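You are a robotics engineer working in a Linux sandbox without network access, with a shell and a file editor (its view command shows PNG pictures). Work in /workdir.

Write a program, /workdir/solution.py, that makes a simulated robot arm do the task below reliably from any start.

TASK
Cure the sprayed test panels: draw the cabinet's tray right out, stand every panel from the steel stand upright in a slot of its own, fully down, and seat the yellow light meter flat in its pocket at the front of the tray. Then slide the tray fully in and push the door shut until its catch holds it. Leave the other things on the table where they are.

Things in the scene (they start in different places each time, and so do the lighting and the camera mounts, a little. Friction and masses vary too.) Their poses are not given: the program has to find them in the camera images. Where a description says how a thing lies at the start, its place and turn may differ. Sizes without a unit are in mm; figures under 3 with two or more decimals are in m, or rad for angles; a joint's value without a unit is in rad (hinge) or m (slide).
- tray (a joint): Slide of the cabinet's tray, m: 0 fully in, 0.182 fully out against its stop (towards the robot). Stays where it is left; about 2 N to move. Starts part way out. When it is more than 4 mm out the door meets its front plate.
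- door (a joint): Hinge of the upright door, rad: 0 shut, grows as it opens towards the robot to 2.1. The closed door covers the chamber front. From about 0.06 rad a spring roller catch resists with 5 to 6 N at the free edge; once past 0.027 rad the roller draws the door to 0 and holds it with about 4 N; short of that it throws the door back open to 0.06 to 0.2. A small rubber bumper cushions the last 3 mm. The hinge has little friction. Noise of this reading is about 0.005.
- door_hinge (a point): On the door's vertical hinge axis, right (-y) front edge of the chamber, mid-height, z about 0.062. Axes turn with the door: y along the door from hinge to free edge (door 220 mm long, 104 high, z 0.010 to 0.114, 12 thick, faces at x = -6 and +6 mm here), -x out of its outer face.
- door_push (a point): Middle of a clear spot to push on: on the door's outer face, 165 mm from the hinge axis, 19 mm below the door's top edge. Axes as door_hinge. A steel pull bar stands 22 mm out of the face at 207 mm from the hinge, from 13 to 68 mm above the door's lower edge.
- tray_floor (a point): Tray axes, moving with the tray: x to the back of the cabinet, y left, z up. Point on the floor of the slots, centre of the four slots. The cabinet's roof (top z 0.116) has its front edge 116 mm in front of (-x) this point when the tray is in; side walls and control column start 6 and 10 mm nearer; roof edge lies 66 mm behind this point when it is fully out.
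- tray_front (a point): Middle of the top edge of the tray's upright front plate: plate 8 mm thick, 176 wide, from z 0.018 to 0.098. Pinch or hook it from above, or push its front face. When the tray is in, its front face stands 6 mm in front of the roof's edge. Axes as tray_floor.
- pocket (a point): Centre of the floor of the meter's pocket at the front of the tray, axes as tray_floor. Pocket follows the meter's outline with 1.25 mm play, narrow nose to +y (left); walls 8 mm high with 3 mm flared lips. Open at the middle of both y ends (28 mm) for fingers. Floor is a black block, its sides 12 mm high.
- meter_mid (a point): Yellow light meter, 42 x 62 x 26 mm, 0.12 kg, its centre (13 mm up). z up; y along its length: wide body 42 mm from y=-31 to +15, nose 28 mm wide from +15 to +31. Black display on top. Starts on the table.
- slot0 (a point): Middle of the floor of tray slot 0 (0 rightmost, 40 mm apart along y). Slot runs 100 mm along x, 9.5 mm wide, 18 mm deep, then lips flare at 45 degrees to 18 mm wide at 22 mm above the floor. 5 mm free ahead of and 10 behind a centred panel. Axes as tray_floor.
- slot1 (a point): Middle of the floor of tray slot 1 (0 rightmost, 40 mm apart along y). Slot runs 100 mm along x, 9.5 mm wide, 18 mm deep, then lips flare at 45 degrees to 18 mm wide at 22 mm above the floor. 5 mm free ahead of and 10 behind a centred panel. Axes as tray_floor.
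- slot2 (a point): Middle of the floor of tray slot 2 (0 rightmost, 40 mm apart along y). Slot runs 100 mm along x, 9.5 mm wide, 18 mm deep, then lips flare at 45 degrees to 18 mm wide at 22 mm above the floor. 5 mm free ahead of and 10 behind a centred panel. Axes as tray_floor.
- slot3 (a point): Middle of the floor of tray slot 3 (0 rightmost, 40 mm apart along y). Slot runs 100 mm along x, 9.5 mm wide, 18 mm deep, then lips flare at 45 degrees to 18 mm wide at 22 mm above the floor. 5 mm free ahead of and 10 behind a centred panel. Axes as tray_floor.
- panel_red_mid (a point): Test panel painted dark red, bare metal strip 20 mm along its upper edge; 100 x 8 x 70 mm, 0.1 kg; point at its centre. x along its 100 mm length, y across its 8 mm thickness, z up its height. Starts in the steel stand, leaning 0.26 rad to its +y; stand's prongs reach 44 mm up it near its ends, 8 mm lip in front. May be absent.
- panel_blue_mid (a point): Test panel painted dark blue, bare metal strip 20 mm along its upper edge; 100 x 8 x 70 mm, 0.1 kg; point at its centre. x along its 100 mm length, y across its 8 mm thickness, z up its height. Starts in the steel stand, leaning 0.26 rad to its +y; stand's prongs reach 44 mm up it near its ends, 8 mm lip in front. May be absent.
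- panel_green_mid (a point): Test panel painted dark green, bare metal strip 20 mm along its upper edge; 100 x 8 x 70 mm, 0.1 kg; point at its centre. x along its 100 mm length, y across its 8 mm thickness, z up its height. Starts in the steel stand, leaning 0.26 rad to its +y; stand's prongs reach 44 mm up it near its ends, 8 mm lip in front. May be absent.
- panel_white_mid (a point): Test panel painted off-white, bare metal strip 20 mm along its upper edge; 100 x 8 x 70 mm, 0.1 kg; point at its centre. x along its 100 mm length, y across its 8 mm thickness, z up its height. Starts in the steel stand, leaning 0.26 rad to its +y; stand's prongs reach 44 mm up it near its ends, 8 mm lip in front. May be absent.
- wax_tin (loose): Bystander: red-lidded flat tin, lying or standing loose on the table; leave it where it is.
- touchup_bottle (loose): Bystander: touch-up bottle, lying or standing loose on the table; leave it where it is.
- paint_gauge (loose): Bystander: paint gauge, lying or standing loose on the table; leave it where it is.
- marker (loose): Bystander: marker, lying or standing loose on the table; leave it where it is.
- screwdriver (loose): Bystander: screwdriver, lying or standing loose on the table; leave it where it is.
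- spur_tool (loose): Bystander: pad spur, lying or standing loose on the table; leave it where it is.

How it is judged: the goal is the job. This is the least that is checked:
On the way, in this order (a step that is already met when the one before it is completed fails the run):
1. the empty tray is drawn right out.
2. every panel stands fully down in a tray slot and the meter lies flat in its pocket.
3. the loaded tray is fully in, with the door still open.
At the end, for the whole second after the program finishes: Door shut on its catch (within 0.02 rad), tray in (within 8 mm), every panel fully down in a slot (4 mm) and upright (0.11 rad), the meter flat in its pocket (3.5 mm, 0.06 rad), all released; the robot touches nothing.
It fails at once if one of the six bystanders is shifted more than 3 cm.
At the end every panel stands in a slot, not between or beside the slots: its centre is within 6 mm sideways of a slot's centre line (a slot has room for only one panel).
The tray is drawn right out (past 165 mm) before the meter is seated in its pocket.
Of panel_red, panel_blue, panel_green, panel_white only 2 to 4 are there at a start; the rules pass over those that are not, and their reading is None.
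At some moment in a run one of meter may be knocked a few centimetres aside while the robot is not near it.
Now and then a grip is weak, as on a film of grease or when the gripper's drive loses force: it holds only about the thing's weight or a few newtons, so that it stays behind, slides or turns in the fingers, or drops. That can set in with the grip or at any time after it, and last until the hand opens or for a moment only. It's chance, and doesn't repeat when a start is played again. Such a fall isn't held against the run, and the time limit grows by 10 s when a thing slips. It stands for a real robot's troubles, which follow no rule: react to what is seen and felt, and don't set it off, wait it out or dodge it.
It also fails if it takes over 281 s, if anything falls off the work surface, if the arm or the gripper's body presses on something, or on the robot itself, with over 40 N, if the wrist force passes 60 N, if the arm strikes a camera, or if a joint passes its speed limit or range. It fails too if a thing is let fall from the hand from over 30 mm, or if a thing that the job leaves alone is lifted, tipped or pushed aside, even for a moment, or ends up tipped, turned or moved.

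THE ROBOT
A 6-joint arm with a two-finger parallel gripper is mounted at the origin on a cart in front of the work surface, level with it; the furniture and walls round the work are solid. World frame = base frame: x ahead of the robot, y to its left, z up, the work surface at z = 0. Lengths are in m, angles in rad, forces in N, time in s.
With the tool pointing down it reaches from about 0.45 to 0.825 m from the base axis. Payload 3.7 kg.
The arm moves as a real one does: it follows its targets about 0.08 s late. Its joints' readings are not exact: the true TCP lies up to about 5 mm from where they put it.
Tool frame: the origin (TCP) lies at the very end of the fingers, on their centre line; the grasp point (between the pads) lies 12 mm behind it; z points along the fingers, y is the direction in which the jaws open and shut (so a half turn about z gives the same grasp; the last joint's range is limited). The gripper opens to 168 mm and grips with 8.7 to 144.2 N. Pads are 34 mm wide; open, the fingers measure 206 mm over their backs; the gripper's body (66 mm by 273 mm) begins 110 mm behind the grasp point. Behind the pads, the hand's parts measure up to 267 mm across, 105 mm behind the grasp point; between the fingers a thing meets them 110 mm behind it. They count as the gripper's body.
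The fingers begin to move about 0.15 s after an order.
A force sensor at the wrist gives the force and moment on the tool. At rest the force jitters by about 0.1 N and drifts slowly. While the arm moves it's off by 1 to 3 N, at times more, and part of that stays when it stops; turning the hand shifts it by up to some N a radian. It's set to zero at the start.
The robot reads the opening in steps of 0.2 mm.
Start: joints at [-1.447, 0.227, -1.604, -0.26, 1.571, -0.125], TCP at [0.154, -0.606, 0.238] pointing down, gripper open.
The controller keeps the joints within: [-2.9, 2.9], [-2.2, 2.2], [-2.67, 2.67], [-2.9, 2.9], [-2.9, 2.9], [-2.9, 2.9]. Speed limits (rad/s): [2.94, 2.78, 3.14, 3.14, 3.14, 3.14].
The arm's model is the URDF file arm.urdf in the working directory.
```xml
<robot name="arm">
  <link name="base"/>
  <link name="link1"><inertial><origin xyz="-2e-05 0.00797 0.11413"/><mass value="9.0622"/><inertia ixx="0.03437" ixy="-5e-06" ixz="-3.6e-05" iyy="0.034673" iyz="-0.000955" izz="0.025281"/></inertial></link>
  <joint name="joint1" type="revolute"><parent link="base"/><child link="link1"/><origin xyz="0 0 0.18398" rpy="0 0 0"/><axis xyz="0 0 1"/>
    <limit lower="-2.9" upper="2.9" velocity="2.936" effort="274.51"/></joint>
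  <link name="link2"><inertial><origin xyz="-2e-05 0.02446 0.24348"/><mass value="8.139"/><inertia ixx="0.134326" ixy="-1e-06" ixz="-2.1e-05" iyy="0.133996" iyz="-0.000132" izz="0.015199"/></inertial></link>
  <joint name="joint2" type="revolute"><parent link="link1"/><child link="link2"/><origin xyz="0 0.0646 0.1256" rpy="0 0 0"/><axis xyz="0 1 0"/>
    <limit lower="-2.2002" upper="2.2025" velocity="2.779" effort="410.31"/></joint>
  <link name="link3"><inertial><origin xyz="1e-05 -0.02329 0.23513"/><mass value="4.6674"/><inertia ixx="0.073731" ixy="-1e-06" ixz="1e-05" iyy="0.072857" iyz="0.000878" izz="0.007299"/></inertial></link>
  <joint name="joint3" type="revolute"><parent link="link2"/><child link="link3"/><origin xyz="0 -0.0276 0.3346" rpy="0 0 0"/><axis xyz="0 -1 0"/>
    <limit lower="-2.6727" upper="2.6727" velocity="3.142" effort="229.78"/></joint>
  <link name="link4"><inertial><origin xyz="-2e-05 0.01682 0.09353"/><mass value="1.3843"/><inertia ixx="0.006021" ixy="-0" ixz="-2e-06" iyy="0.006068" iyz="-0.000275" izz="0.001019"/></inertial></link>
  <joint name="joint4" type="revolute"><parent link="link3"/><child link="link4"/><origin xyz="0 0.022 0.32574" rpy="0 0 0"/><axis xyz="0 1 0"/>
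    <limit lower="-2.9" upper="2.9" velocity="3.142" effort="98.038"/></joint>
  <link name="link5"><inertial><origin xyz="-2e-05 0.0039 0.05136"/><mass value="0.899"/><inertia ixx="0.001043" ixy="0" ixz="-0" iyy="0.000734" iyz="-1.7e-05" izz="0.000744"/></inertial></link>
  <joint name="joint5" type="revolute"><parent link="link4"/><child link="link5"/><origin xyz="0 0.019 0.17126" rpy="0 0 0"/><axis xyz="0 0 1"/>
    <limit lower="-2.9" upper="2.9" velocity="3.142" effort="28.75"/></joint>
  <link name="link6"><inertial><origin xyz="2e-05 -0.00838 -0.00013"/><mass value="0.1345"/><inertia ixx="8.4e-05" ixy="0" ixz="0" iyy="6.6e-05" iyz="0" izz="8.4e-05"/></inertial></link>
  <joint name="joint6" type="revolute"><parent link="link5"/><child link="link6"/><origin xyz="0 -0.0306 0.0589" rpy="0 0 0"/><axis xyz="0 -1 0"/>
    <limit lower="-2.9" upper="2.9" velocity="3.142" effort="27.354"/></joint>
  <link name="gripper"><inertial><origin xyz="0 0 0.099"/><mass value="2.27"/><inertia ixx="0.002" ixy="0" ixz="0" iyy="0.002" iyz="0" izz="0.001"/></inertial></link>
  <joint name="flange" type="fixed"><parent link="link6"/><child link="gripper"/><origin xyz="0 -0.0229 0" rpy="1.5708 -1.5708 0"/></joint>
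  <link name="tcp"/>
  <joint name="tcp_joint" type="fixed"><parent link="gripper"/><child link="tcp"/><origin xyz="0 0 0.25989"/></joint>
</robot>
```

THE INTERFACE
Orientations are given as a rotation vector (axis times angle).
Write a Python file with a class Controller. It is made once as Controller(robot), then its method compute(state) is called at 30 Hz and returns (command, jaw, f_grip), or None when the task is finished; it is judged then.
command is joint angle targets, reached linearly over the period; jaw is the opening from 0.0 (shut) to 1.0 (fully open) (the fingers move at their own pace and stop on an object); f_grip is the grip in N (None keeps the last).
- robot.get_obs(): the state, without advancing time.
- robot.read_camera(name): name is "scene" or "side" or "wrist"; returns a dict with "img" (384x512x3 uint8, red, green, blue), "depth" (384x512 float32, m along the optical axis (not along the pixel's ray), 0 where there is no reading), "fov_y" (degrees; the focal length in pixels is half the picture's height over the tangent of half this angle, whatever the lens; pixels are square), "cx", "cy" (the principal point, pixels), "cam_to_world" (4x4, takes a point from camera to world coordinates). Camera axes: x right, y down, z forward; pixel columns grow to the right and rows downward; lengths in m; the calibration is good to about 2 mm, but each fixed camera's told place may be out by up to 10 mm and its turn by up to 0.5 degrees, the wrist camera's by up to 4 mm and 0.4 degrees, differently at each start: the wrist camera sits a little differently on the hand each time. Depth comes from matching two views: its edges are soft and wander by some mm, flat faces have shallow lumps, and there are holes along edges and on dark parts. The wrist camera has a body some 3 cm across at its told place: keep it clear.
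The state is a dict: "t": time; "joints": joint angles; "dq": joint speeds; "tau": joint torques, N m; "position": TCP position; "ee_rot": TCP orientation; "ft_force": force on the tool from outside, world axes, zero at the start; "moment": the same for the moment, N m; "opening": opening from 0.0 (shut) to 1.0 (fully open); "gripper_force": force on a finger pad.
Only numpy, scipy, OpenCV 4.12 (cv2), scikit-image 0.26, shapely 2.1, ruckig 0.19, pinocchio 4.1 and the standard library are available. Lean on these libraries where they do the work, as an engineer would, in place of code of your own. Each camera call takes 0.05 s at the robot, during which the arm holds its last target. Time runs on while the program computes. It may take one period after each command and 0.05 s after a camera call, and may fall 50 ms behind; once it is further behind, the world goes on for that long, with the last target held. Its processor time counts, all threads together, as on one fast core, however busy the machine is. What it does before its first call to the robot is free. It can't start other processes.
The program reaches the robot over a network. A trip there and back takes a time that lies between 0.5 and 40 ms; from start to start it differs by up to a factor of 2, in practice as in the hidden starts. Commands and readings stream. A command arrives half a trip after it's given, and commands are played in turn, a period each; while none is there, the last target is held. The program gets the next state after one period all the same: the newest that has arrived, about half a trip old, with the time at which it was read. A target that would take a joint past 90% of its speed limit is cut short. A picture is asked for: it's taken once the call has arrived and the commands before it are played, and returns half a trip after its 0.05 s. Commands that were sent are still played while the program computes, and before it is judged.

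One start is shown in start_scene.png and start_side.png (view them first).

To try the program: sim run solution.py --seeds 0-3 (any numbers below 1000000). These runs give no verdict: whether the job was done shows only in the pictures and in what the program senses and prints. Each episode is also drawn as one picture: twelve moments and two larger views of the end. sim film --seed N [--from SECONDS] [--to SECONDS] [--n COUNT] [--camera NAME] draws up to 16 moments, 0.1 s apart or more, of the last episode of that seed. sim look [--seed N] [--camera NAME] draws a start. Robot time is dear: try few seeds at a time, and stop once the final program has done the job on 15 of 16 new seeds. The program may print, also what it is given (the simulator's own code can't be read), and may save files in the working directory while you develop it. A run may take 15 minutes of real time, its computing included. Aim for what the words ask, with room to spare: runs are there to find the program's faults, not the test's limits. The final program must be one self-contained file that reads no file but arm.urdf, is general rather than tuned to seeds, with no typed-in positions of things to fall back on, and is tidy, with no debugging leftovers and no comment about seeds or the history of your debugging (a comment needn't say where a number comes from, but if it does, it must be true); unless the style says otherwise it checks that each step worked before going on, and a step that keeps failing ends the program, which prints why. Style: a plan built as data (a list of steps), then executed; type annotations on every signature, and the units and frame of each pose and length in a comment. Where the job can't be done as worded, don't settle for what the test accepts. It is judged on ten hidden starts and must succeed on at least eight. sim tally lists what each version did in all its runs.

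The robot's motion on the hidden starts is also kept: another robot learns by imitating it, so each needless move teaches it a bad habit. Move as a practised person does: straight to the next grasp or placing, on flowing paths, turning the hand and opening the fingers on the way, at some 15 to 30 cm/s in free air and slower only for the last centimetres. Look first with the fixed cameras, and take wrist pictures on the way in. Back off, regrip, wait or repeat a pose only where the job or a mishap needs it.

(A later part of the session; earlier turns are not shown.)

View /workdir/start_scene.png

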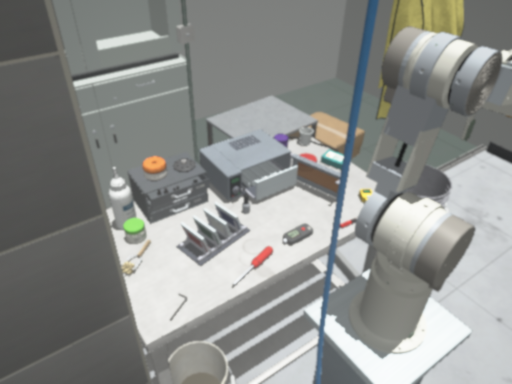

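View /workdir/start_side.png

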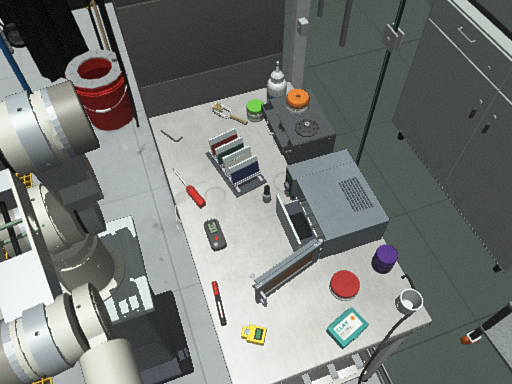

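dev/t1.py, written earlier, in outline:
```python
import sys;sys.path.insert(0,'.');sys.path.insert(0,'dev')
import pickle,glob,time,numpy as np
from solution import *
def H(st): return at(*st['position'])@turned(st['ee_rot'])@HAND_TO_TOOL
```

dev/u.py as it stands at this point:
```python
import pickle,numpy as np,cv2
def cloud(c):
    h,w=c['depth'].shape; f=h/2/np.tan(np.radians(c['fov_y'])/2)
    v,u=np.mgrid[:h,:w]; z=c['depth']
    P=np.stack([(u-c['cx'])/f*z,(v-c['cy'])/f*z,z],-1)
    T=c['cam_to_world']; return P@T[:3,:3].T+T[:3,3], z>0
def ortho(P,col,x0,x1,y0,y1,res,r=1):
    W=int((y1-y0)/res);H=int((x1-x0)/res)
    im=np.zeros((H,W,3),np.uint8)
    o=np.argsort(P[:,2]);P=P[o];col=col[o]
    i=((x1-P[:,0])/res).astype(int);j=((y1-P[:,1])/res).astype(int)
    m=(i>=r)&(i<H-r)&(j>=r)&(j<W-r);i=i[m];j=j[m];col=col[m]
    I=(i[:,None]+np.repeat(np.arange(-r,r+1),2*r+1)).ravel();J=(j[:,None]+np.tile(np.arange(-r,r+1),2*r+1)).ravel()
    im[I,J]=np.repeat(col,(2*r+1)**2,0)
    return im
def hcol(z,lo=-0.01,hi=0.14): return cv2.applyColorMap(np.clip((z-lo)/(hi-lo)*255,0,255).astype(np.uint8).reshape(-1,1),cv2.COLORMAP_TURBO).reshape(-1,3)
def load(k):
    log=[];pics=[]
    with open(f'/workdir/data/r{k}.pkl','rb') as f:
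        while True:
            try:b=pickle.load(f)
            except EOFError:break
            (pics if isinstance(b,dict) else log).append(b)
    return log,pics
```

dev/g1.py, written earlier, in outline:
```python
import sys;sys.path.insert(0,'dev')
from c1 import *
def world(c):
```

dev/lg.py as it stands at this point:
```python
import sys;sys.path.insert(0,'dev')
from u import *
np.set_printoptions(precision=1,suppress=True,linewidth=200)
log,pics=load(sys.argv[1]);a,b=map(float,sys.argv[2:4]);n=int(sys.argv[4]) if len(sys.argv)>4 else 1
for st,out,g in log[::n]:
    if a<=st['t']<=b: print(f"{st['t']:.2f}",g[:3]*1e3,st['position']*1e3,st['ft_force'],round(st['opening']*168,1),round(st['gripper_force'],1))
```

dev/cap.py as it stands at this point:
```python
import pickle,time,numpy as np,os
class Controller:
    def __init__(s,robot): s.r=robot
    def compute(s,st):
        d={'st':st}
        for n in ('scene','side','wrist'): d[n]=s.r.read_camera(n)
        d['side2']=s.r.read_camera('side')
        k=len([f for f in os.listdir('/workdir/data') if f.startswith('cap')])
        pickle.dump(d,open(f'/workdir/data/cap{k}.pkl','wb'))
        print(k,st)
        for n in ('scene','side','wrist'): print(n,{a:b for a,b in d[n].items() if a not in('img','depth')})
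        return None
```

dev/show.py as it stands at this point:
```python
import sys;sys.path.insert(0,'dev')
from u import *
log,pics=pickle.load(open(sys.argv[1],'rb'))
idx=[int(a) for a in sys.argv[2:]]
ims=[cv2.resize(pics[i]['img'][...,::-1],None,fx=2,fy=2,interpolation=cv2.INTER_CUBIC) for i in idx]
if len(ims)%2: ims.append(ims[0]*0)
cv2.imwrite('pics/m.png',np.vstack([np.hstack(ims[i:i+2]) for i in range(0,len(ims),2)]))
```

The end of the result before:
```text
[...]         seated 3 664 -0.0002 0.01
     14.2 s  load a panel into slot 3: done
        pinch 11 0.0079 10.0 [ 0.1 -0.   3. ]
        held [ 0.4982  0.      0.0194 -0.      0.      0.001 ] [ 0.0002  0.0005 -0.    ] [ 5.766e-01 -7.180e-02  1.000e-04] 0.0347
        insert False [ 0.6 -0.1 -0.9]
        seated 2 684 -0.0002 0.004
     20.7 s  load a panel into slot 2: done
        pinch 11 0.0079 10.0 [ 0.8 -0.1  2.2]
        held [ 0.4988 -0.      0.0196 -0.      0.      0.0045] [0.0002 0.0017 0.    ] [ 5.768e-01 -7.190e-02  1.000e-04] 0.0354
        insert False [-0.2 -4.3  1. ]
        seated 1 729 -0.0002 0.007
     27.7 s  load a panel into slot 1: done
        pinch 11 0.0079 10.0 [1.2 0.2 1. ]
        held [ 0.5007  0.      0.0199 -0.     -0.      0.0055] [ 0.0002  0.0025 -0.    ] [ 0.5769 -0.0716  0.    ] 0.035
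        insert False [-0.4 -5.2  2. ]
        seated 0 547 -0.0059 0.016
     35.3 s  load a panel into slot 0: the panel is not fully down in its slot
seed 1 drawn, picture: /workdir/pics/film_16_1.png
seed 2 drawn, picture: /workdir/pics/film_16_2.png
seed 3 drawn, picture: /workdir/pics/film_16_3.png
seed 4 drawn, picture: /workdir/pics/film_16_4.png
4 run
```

```bash
cd /workdir; cat > dev/t4.py <<'E'
from t1 import *
from u import *
from g1 import grid
ims=[];a=(0.0,1.0,0.1,0.9,0.0012)
for k in (4,0):
  d=pickle.load(open(f'data/cap{k}.pkl','rb'));r=[]
  for n in ('side','scene'):
    v=fixed_view(d[n]);P=v.scattered;P=P[(P[:,2]<0.6)&(P[:,2]>-.05)]
    r.append(ortho(P,hcol(P[:,2],0,.6),*a))
    for x in np.arange(0,1,.1): i=int((1-x)/.0012);cv2.line(r[-1],(0,i),(900,i),(99,99,99));cv2.putText(r[-1],f'{x:.1f}',(0,i),0,.5,(255,255,255))
    for y in np.arange(0.1,.9,.1): i=int((.9-y)/.0012);cv2.line(r[-1],(i,0),(i,900),(99,99,99));cv2.putText(r[-1],f'{y:.1f}',(i,20),0,.5,(255,255,255))
  ims.append(np.hstack(r))
cv2.imwrite('pics/m.png',np.vstack(ims))
E
python dev/t4.py
```

View /workdir/pics/m.png

View /workdir/pics/film_16_1.png

View /workdir/pics/film_16_2.png

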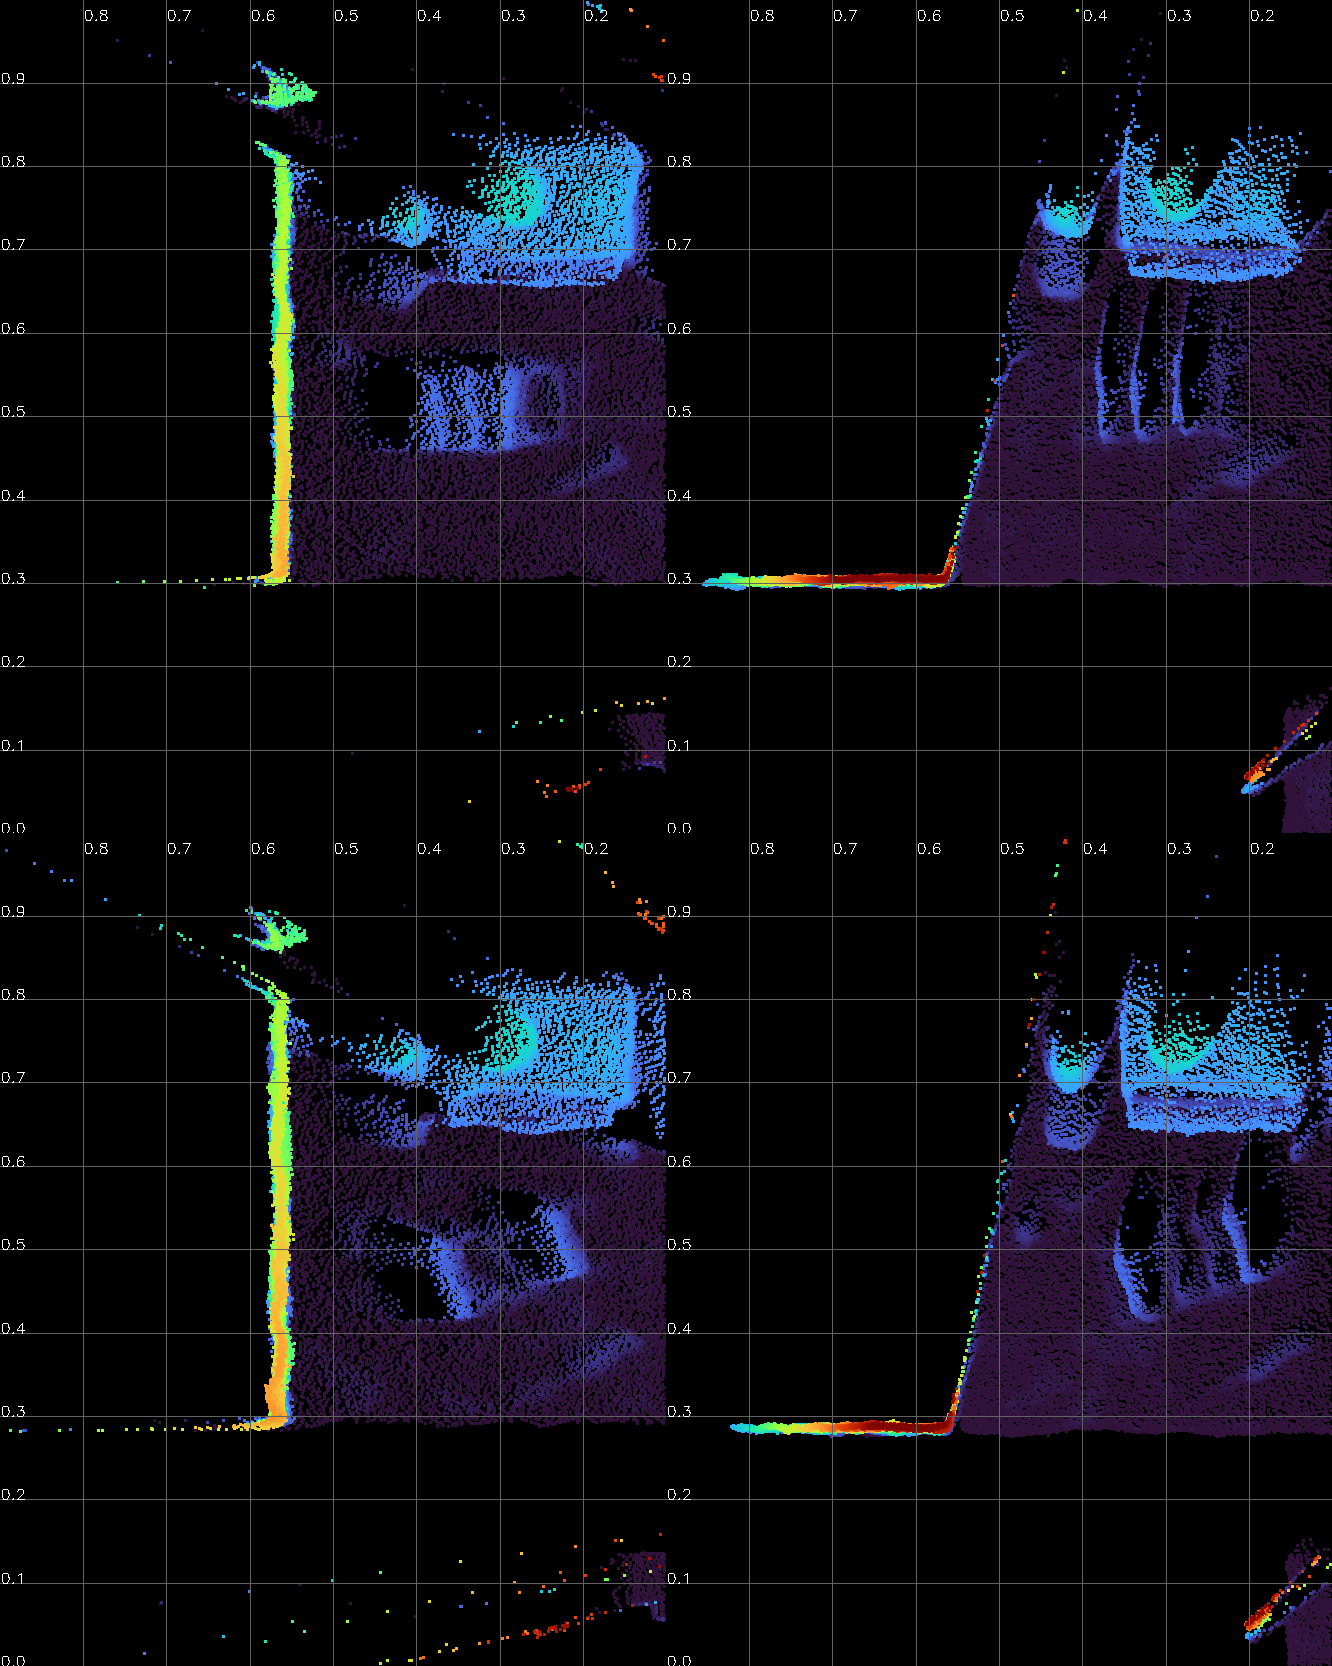

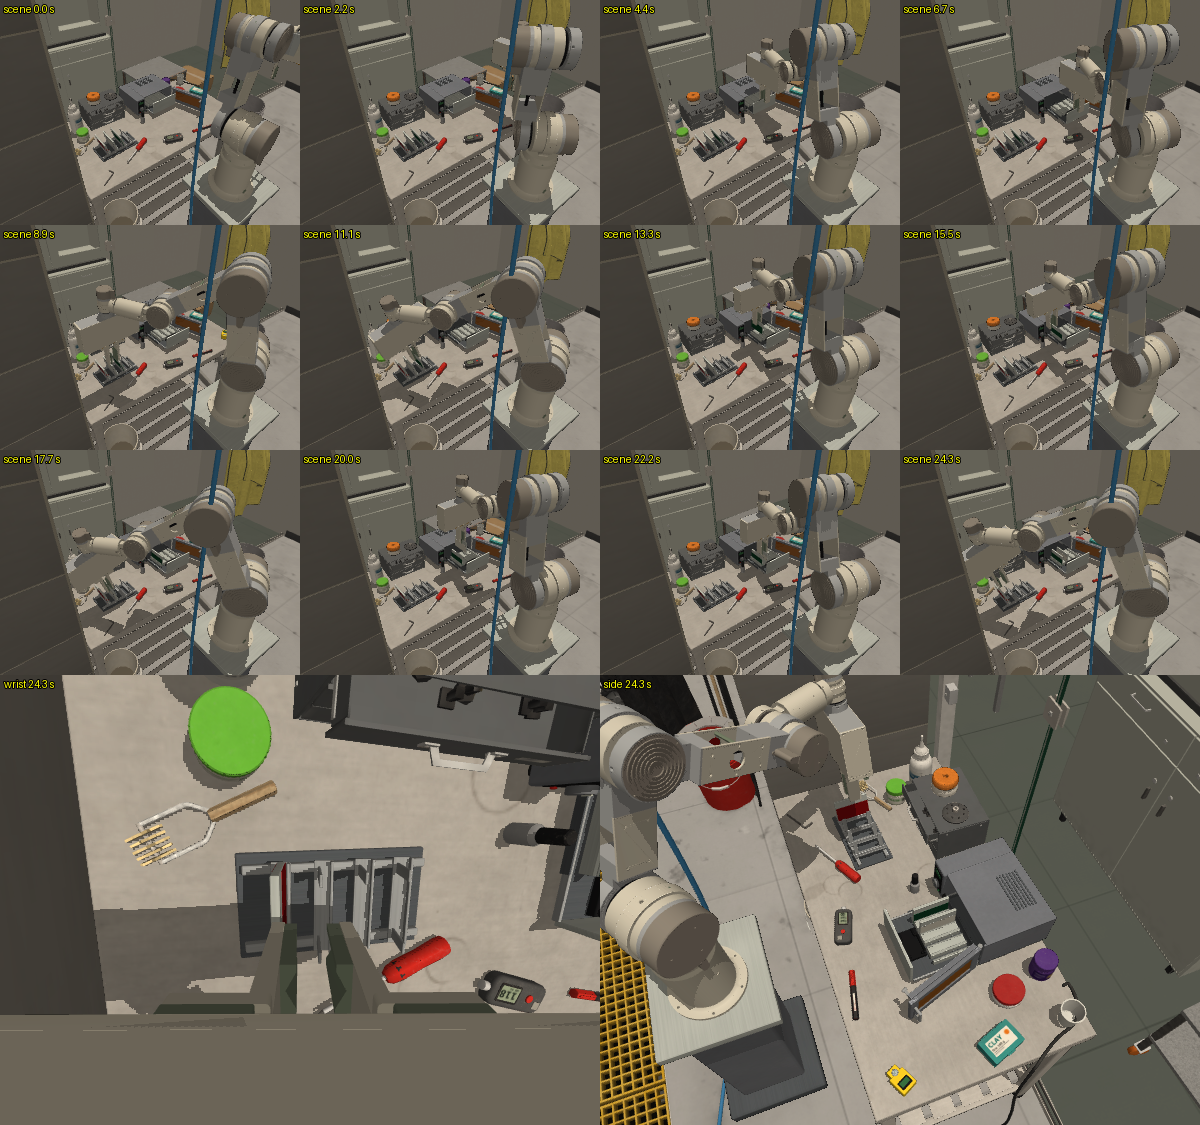

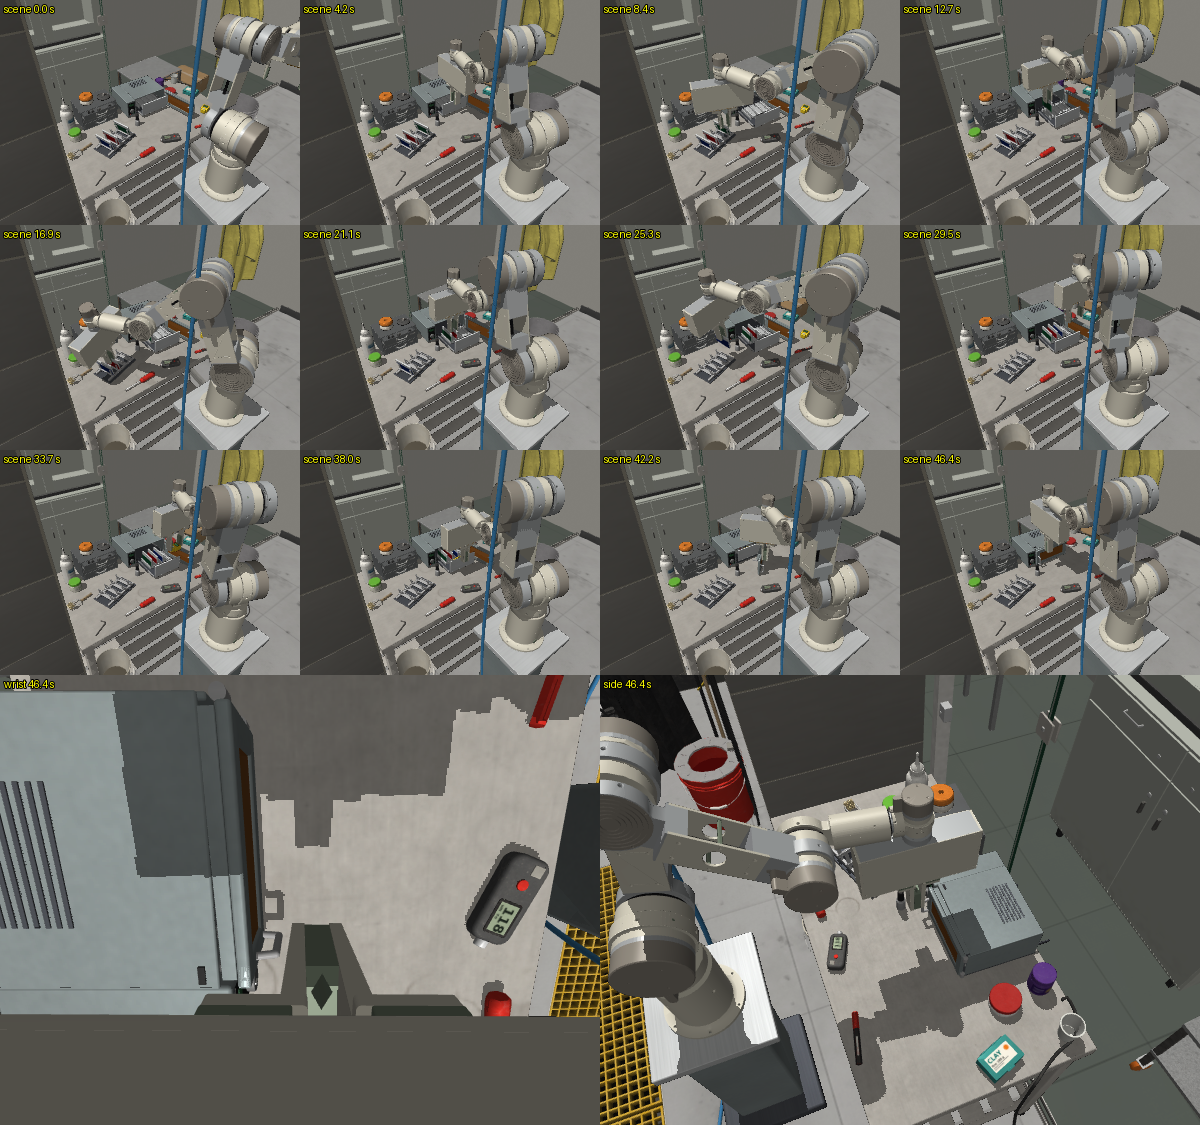

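```bash
cd /workdir; python dev/lg.py 29582 9.9 14.3 3; python dev/lg.py 28964 24.1 25; cat > dev/t5.py <<'E'
from t1 import *
from u import *
log,pics=load(28964);print(to_vector(H(log[-1][0])))
W=[p for p in pics if p['name']=='wrist'];w=WristCamera(W[0],H(W[0]['st']),W[0]['st']['opening']*.168)
v=w.view(W[3],W[3]['st']['opening']*.168);P=v.scattered;print('wall',np.percentile(P[(P[:,1]>.52)&(P[:,2]>.03),1],[2,50,98]),P[P[:,1]>.52,2].max())
v=fixed_view(pics[1]);P=v.scattered;print('wall side',np.percentile(P[(abs(P[:,1]-.56)<.06)&(P[:,2]>.14)&(abs(P[:,0]-.5)<.1),1],[0,2,50,98]))
log,pics=pickle.load(open('data/s1_27194.pkl','rb'));d=pickle.load(open('data/cap0.pkl','rb'));w=WristCamera(d['wrist'],H(d['st']),.168)
im=np.zeros((560,1500,3),np.uint8)
for i,col in((5,(0,255,0)),(6,(0,200,255)),(7,(255,200,0))):
    v=w.view(pics[i],pics[i]['st']['opening']*.168);P=v.cloud(at(.508,.2265,0,.33));P=P[(abs(P[:,0]-.015)<.03)&(abs(P[:,1]-.06)<.12)&(P[:,2]<.1)&(P[:,2]>0)]
    im[(540-P[:,2]*5000).astype(int),((P[:,1]+.07)*5000).astype(int)]=col
for g in range(0,30):cv2.line(im,(g*50,0),(g*50,560),(50,50,50));cv2.line(im,(0,540-g*50),(1500,540-g*50),(50,50,50))
cv2.imwrite('pics/m.png',im)
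E
python dev/t5.py
```

View /workdir/pics/m.png

```text
9.97 [527.2 204.9  73. ] [526.4 206.6  80.9] [-0.2 -0.4 -0.6] 22.0 0.0
10.07 [527.2 204.9  73. ] [527.1 205.6  76.3] [-0.1 -0.1 -0. ] 22.0 0.0
10.17 [527.2 204.9  73. ] [527.4 205.1  74. ] [ 0.   0.1 -0.3] 22.0 0.0
10.27 [527.2 204.9  73. ] [527.4 205.1  73.5] [0.  0.1 0.1] 22.0 0.0
10.37 [527.2 204.9  73. ] [527.5 205.1  73.6] [-0.1  0.2  0.1] 22.0 0.0
10.47 [527.2 204.9  73. ] [527.5 205.1  73.5] [-0.1  0.1 -0. ] 21.8 0.0
10.57 [527.2 204.9  73. ] [527.4 205.   73.4] [ 0.   0.2 -0.1] 11.2 0.0
10.67 [526.9 205.7  75.9] [527.4 205.   73.4] [ 0.1  0.6 -0.3] 7.9 10.0
10.77 [526.2 207.9  84.6] [527.4 205.   73.4] [-0.1  0.3 -0.2] 7.9 10.0
10.87 [523.8 214.8 112. ] [526.8 204.8  73.5] [1.  0.7 0.5] 7.9 30.0
10.97 [521.5 221.7 139.4] [524.7 204.9  76.1] [-0.3 -0.1 -3.1] 7.9 30.0
11.07 [520.9 222.  166.9] [523.7 207.7  87. ] [-0.6 -0.4 -2.1] 7.9 30.0
11.17 [527.2 196.9 175. ] [522.6 212.1 105.5] [-0.7  1.  -2.3] 7.9 30.0
11.27 [534.4 169.5 175. ] [522.2 215.7 129.5] [-0.5  1.8 -1.1] 7.9 30.0
11.37 [541.6 142.  175. ] [523.7 213.5 152.8] [-1.   2.2  0.8] 7.9 30.0
11.47 [548.7 114.6 175. ] [527.2 201.3 168.5] [-1.2  2.4  0.4] 7.9 30.0
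11.57 [555.9  87.1 175. ] [533.5 179.9 176.8] [0.6 2.  1.9] 7.9 30.0
11.67 [563.   59.7 175. ] [540.  151.8 177.9] [-0.1  0.9 -0.9] 7.9 30.0
11.77 [570.2  32.2 175. ] [546.8 122.8 176.7] [-0.   0.6 -0.3] 7.9 30.0
11.87 [577.    6.2 168.3] [553.5  94.9 176. ] [ 0.5 -0.6 -0.7] 7.9 30.0
11.97 [578.8  -0.9 141.9] [560.8  67.4 176.2] [0.  0.8 0.7] 7.9 30.0
12.07 [578.8  -0.9 122.9] [568.3  40.9 174.2] [ 0.8 -0.9  1.3] 7.9 30.0
12.17 [578.8  -0.9 122.9] [573.8  19.1 165. ] [ 1.3 -1.2 -0.4] 7.9 30.0
12.27 [578.8  -0.9 122.9] [577.4   4.9 151.3] [ 1.4 -2.7 -0.3] 7.9 30.0
12.37 [578.8  -0.9 122.9] [578.8  -1.8 137.3] [ 0.2 -1.2 -1.6] 7.9 30.0
12.47 [578.8  -0.9 122.9] [578.3  -2.4 126.2] [-0.  -0.8 -2.5] 7.9 10.5
12.57 [578.8  -0.9 122.9] [577.8  -1.2 122. ] [-0.1  0.2 -2.6] 7.9 30.0
12.73 [579.   -0.7 116.2] [578.9  -0.5 123.7] [ 0.1 -0.1 -0.5] 7.9 10.0
12.83 [579.2  -0.5 106.2] [579.4  -0.6 124.1] [-0.2  0.4 -0.4] 7.9 10.0
12.93 [579.4  -0.4  98.1] [580.3  -0.7 123.1] [0.1 0.  0.5] 7.9 10.0
13.03 [579.4  -0.4  94. ] [580.   -0.6 117.6] [ 0.   0.2 -0.1] 7.9 10.0
13.13 [579.4  -0.4  89.9] [579.4  -0.5 109.7] [-0.   0.4 -0.6] 7.9 10.0
13.23 [579.4  -0.4  85.8] [579.   -0.4 101.5] [ 0.2  0.3 -1.1] 7.9 10.0
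13.33 [579.4  -0.4  81.7] [578.8  -0.4  94.6] [-0.   0.3 -1.6] 7.9 10.0
13.43 [579.4  -0.4  77.6] [578.9  -0.4  90. ] [-0.1  0.3 -1.3] 7.9 10.0
13.53 [579.4  -0.4  73.4] [579.4  -0.5  86.8] [ 0.   0.4 -0.7] 7.9 10.0
13.63 [579.4  -0.4  73.4] [579.6  -0.5  83.2] [ 0.2 -0.1 -0.4] 7.9 10.0
13.73 [579.4  -0.4  73.4] [579.4  -0.5  79.1] [-0.   0.2 -1. ] 7.9 10.0
13.83 [579.4  -0.4  73.4] [579.4  -0.5  76. ] [-2.2  0.5 12.5] 7.9 10.0
13.93 [579.4  -0.4  73.4] [581.   -0.6  75.8] [-1.6  0.7 14.1] 7.9 10.0
14.03 [581.2  -0.6  75.7] [581.4  -0.6  75.7] [-1.7  0.5 10.1] 7.9 10.0
14.13 [581.2  -0.6  75.7] [581.4  -0.6  75.7] [ 0.9 -0.1  1.7] 8.1 0.0
14.23 [581.2  -0.6  75.7] [581.4  -0.6  75.6] [0.3 0.1 0.9] 18.0 0.0
24.12 [500.6 392.  106.1] [516.2 320.6 127.2] [0.  0.4 0.3] 22.0 0.0
24.16 [500.6 391.1 102.8] [514.4 329.8 127.1] [-0.4  0.9  0.8] 22.0 0.0
24.19 [500.7 390.2  99.6] [512.7 338.9 126.9] [0.1 0.9 1.9] 22.0 0.0
24.23 [500.7 389.4  96.3] [511.  347.8 126.3] [-0.4  2.2  1.5] 22.0 0.0
24.26 [500.7 388.5  93. ] [509.4 356.2 125.1] [0.7 2.3 2.1] 22.0 0.0
24.29 [500.8 387.6  89.7] [507.8 363.7 123.4] [1.  2.7 1.8] 22.0 0.0
[ 0.5078  0.3637  0.1234  0.0436 -0.2356 -0.0138]
wall [0.5603 0.562  0.5637] 0.15459271
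wall side [0.5478 0.553  0.5609 0.5689]
```

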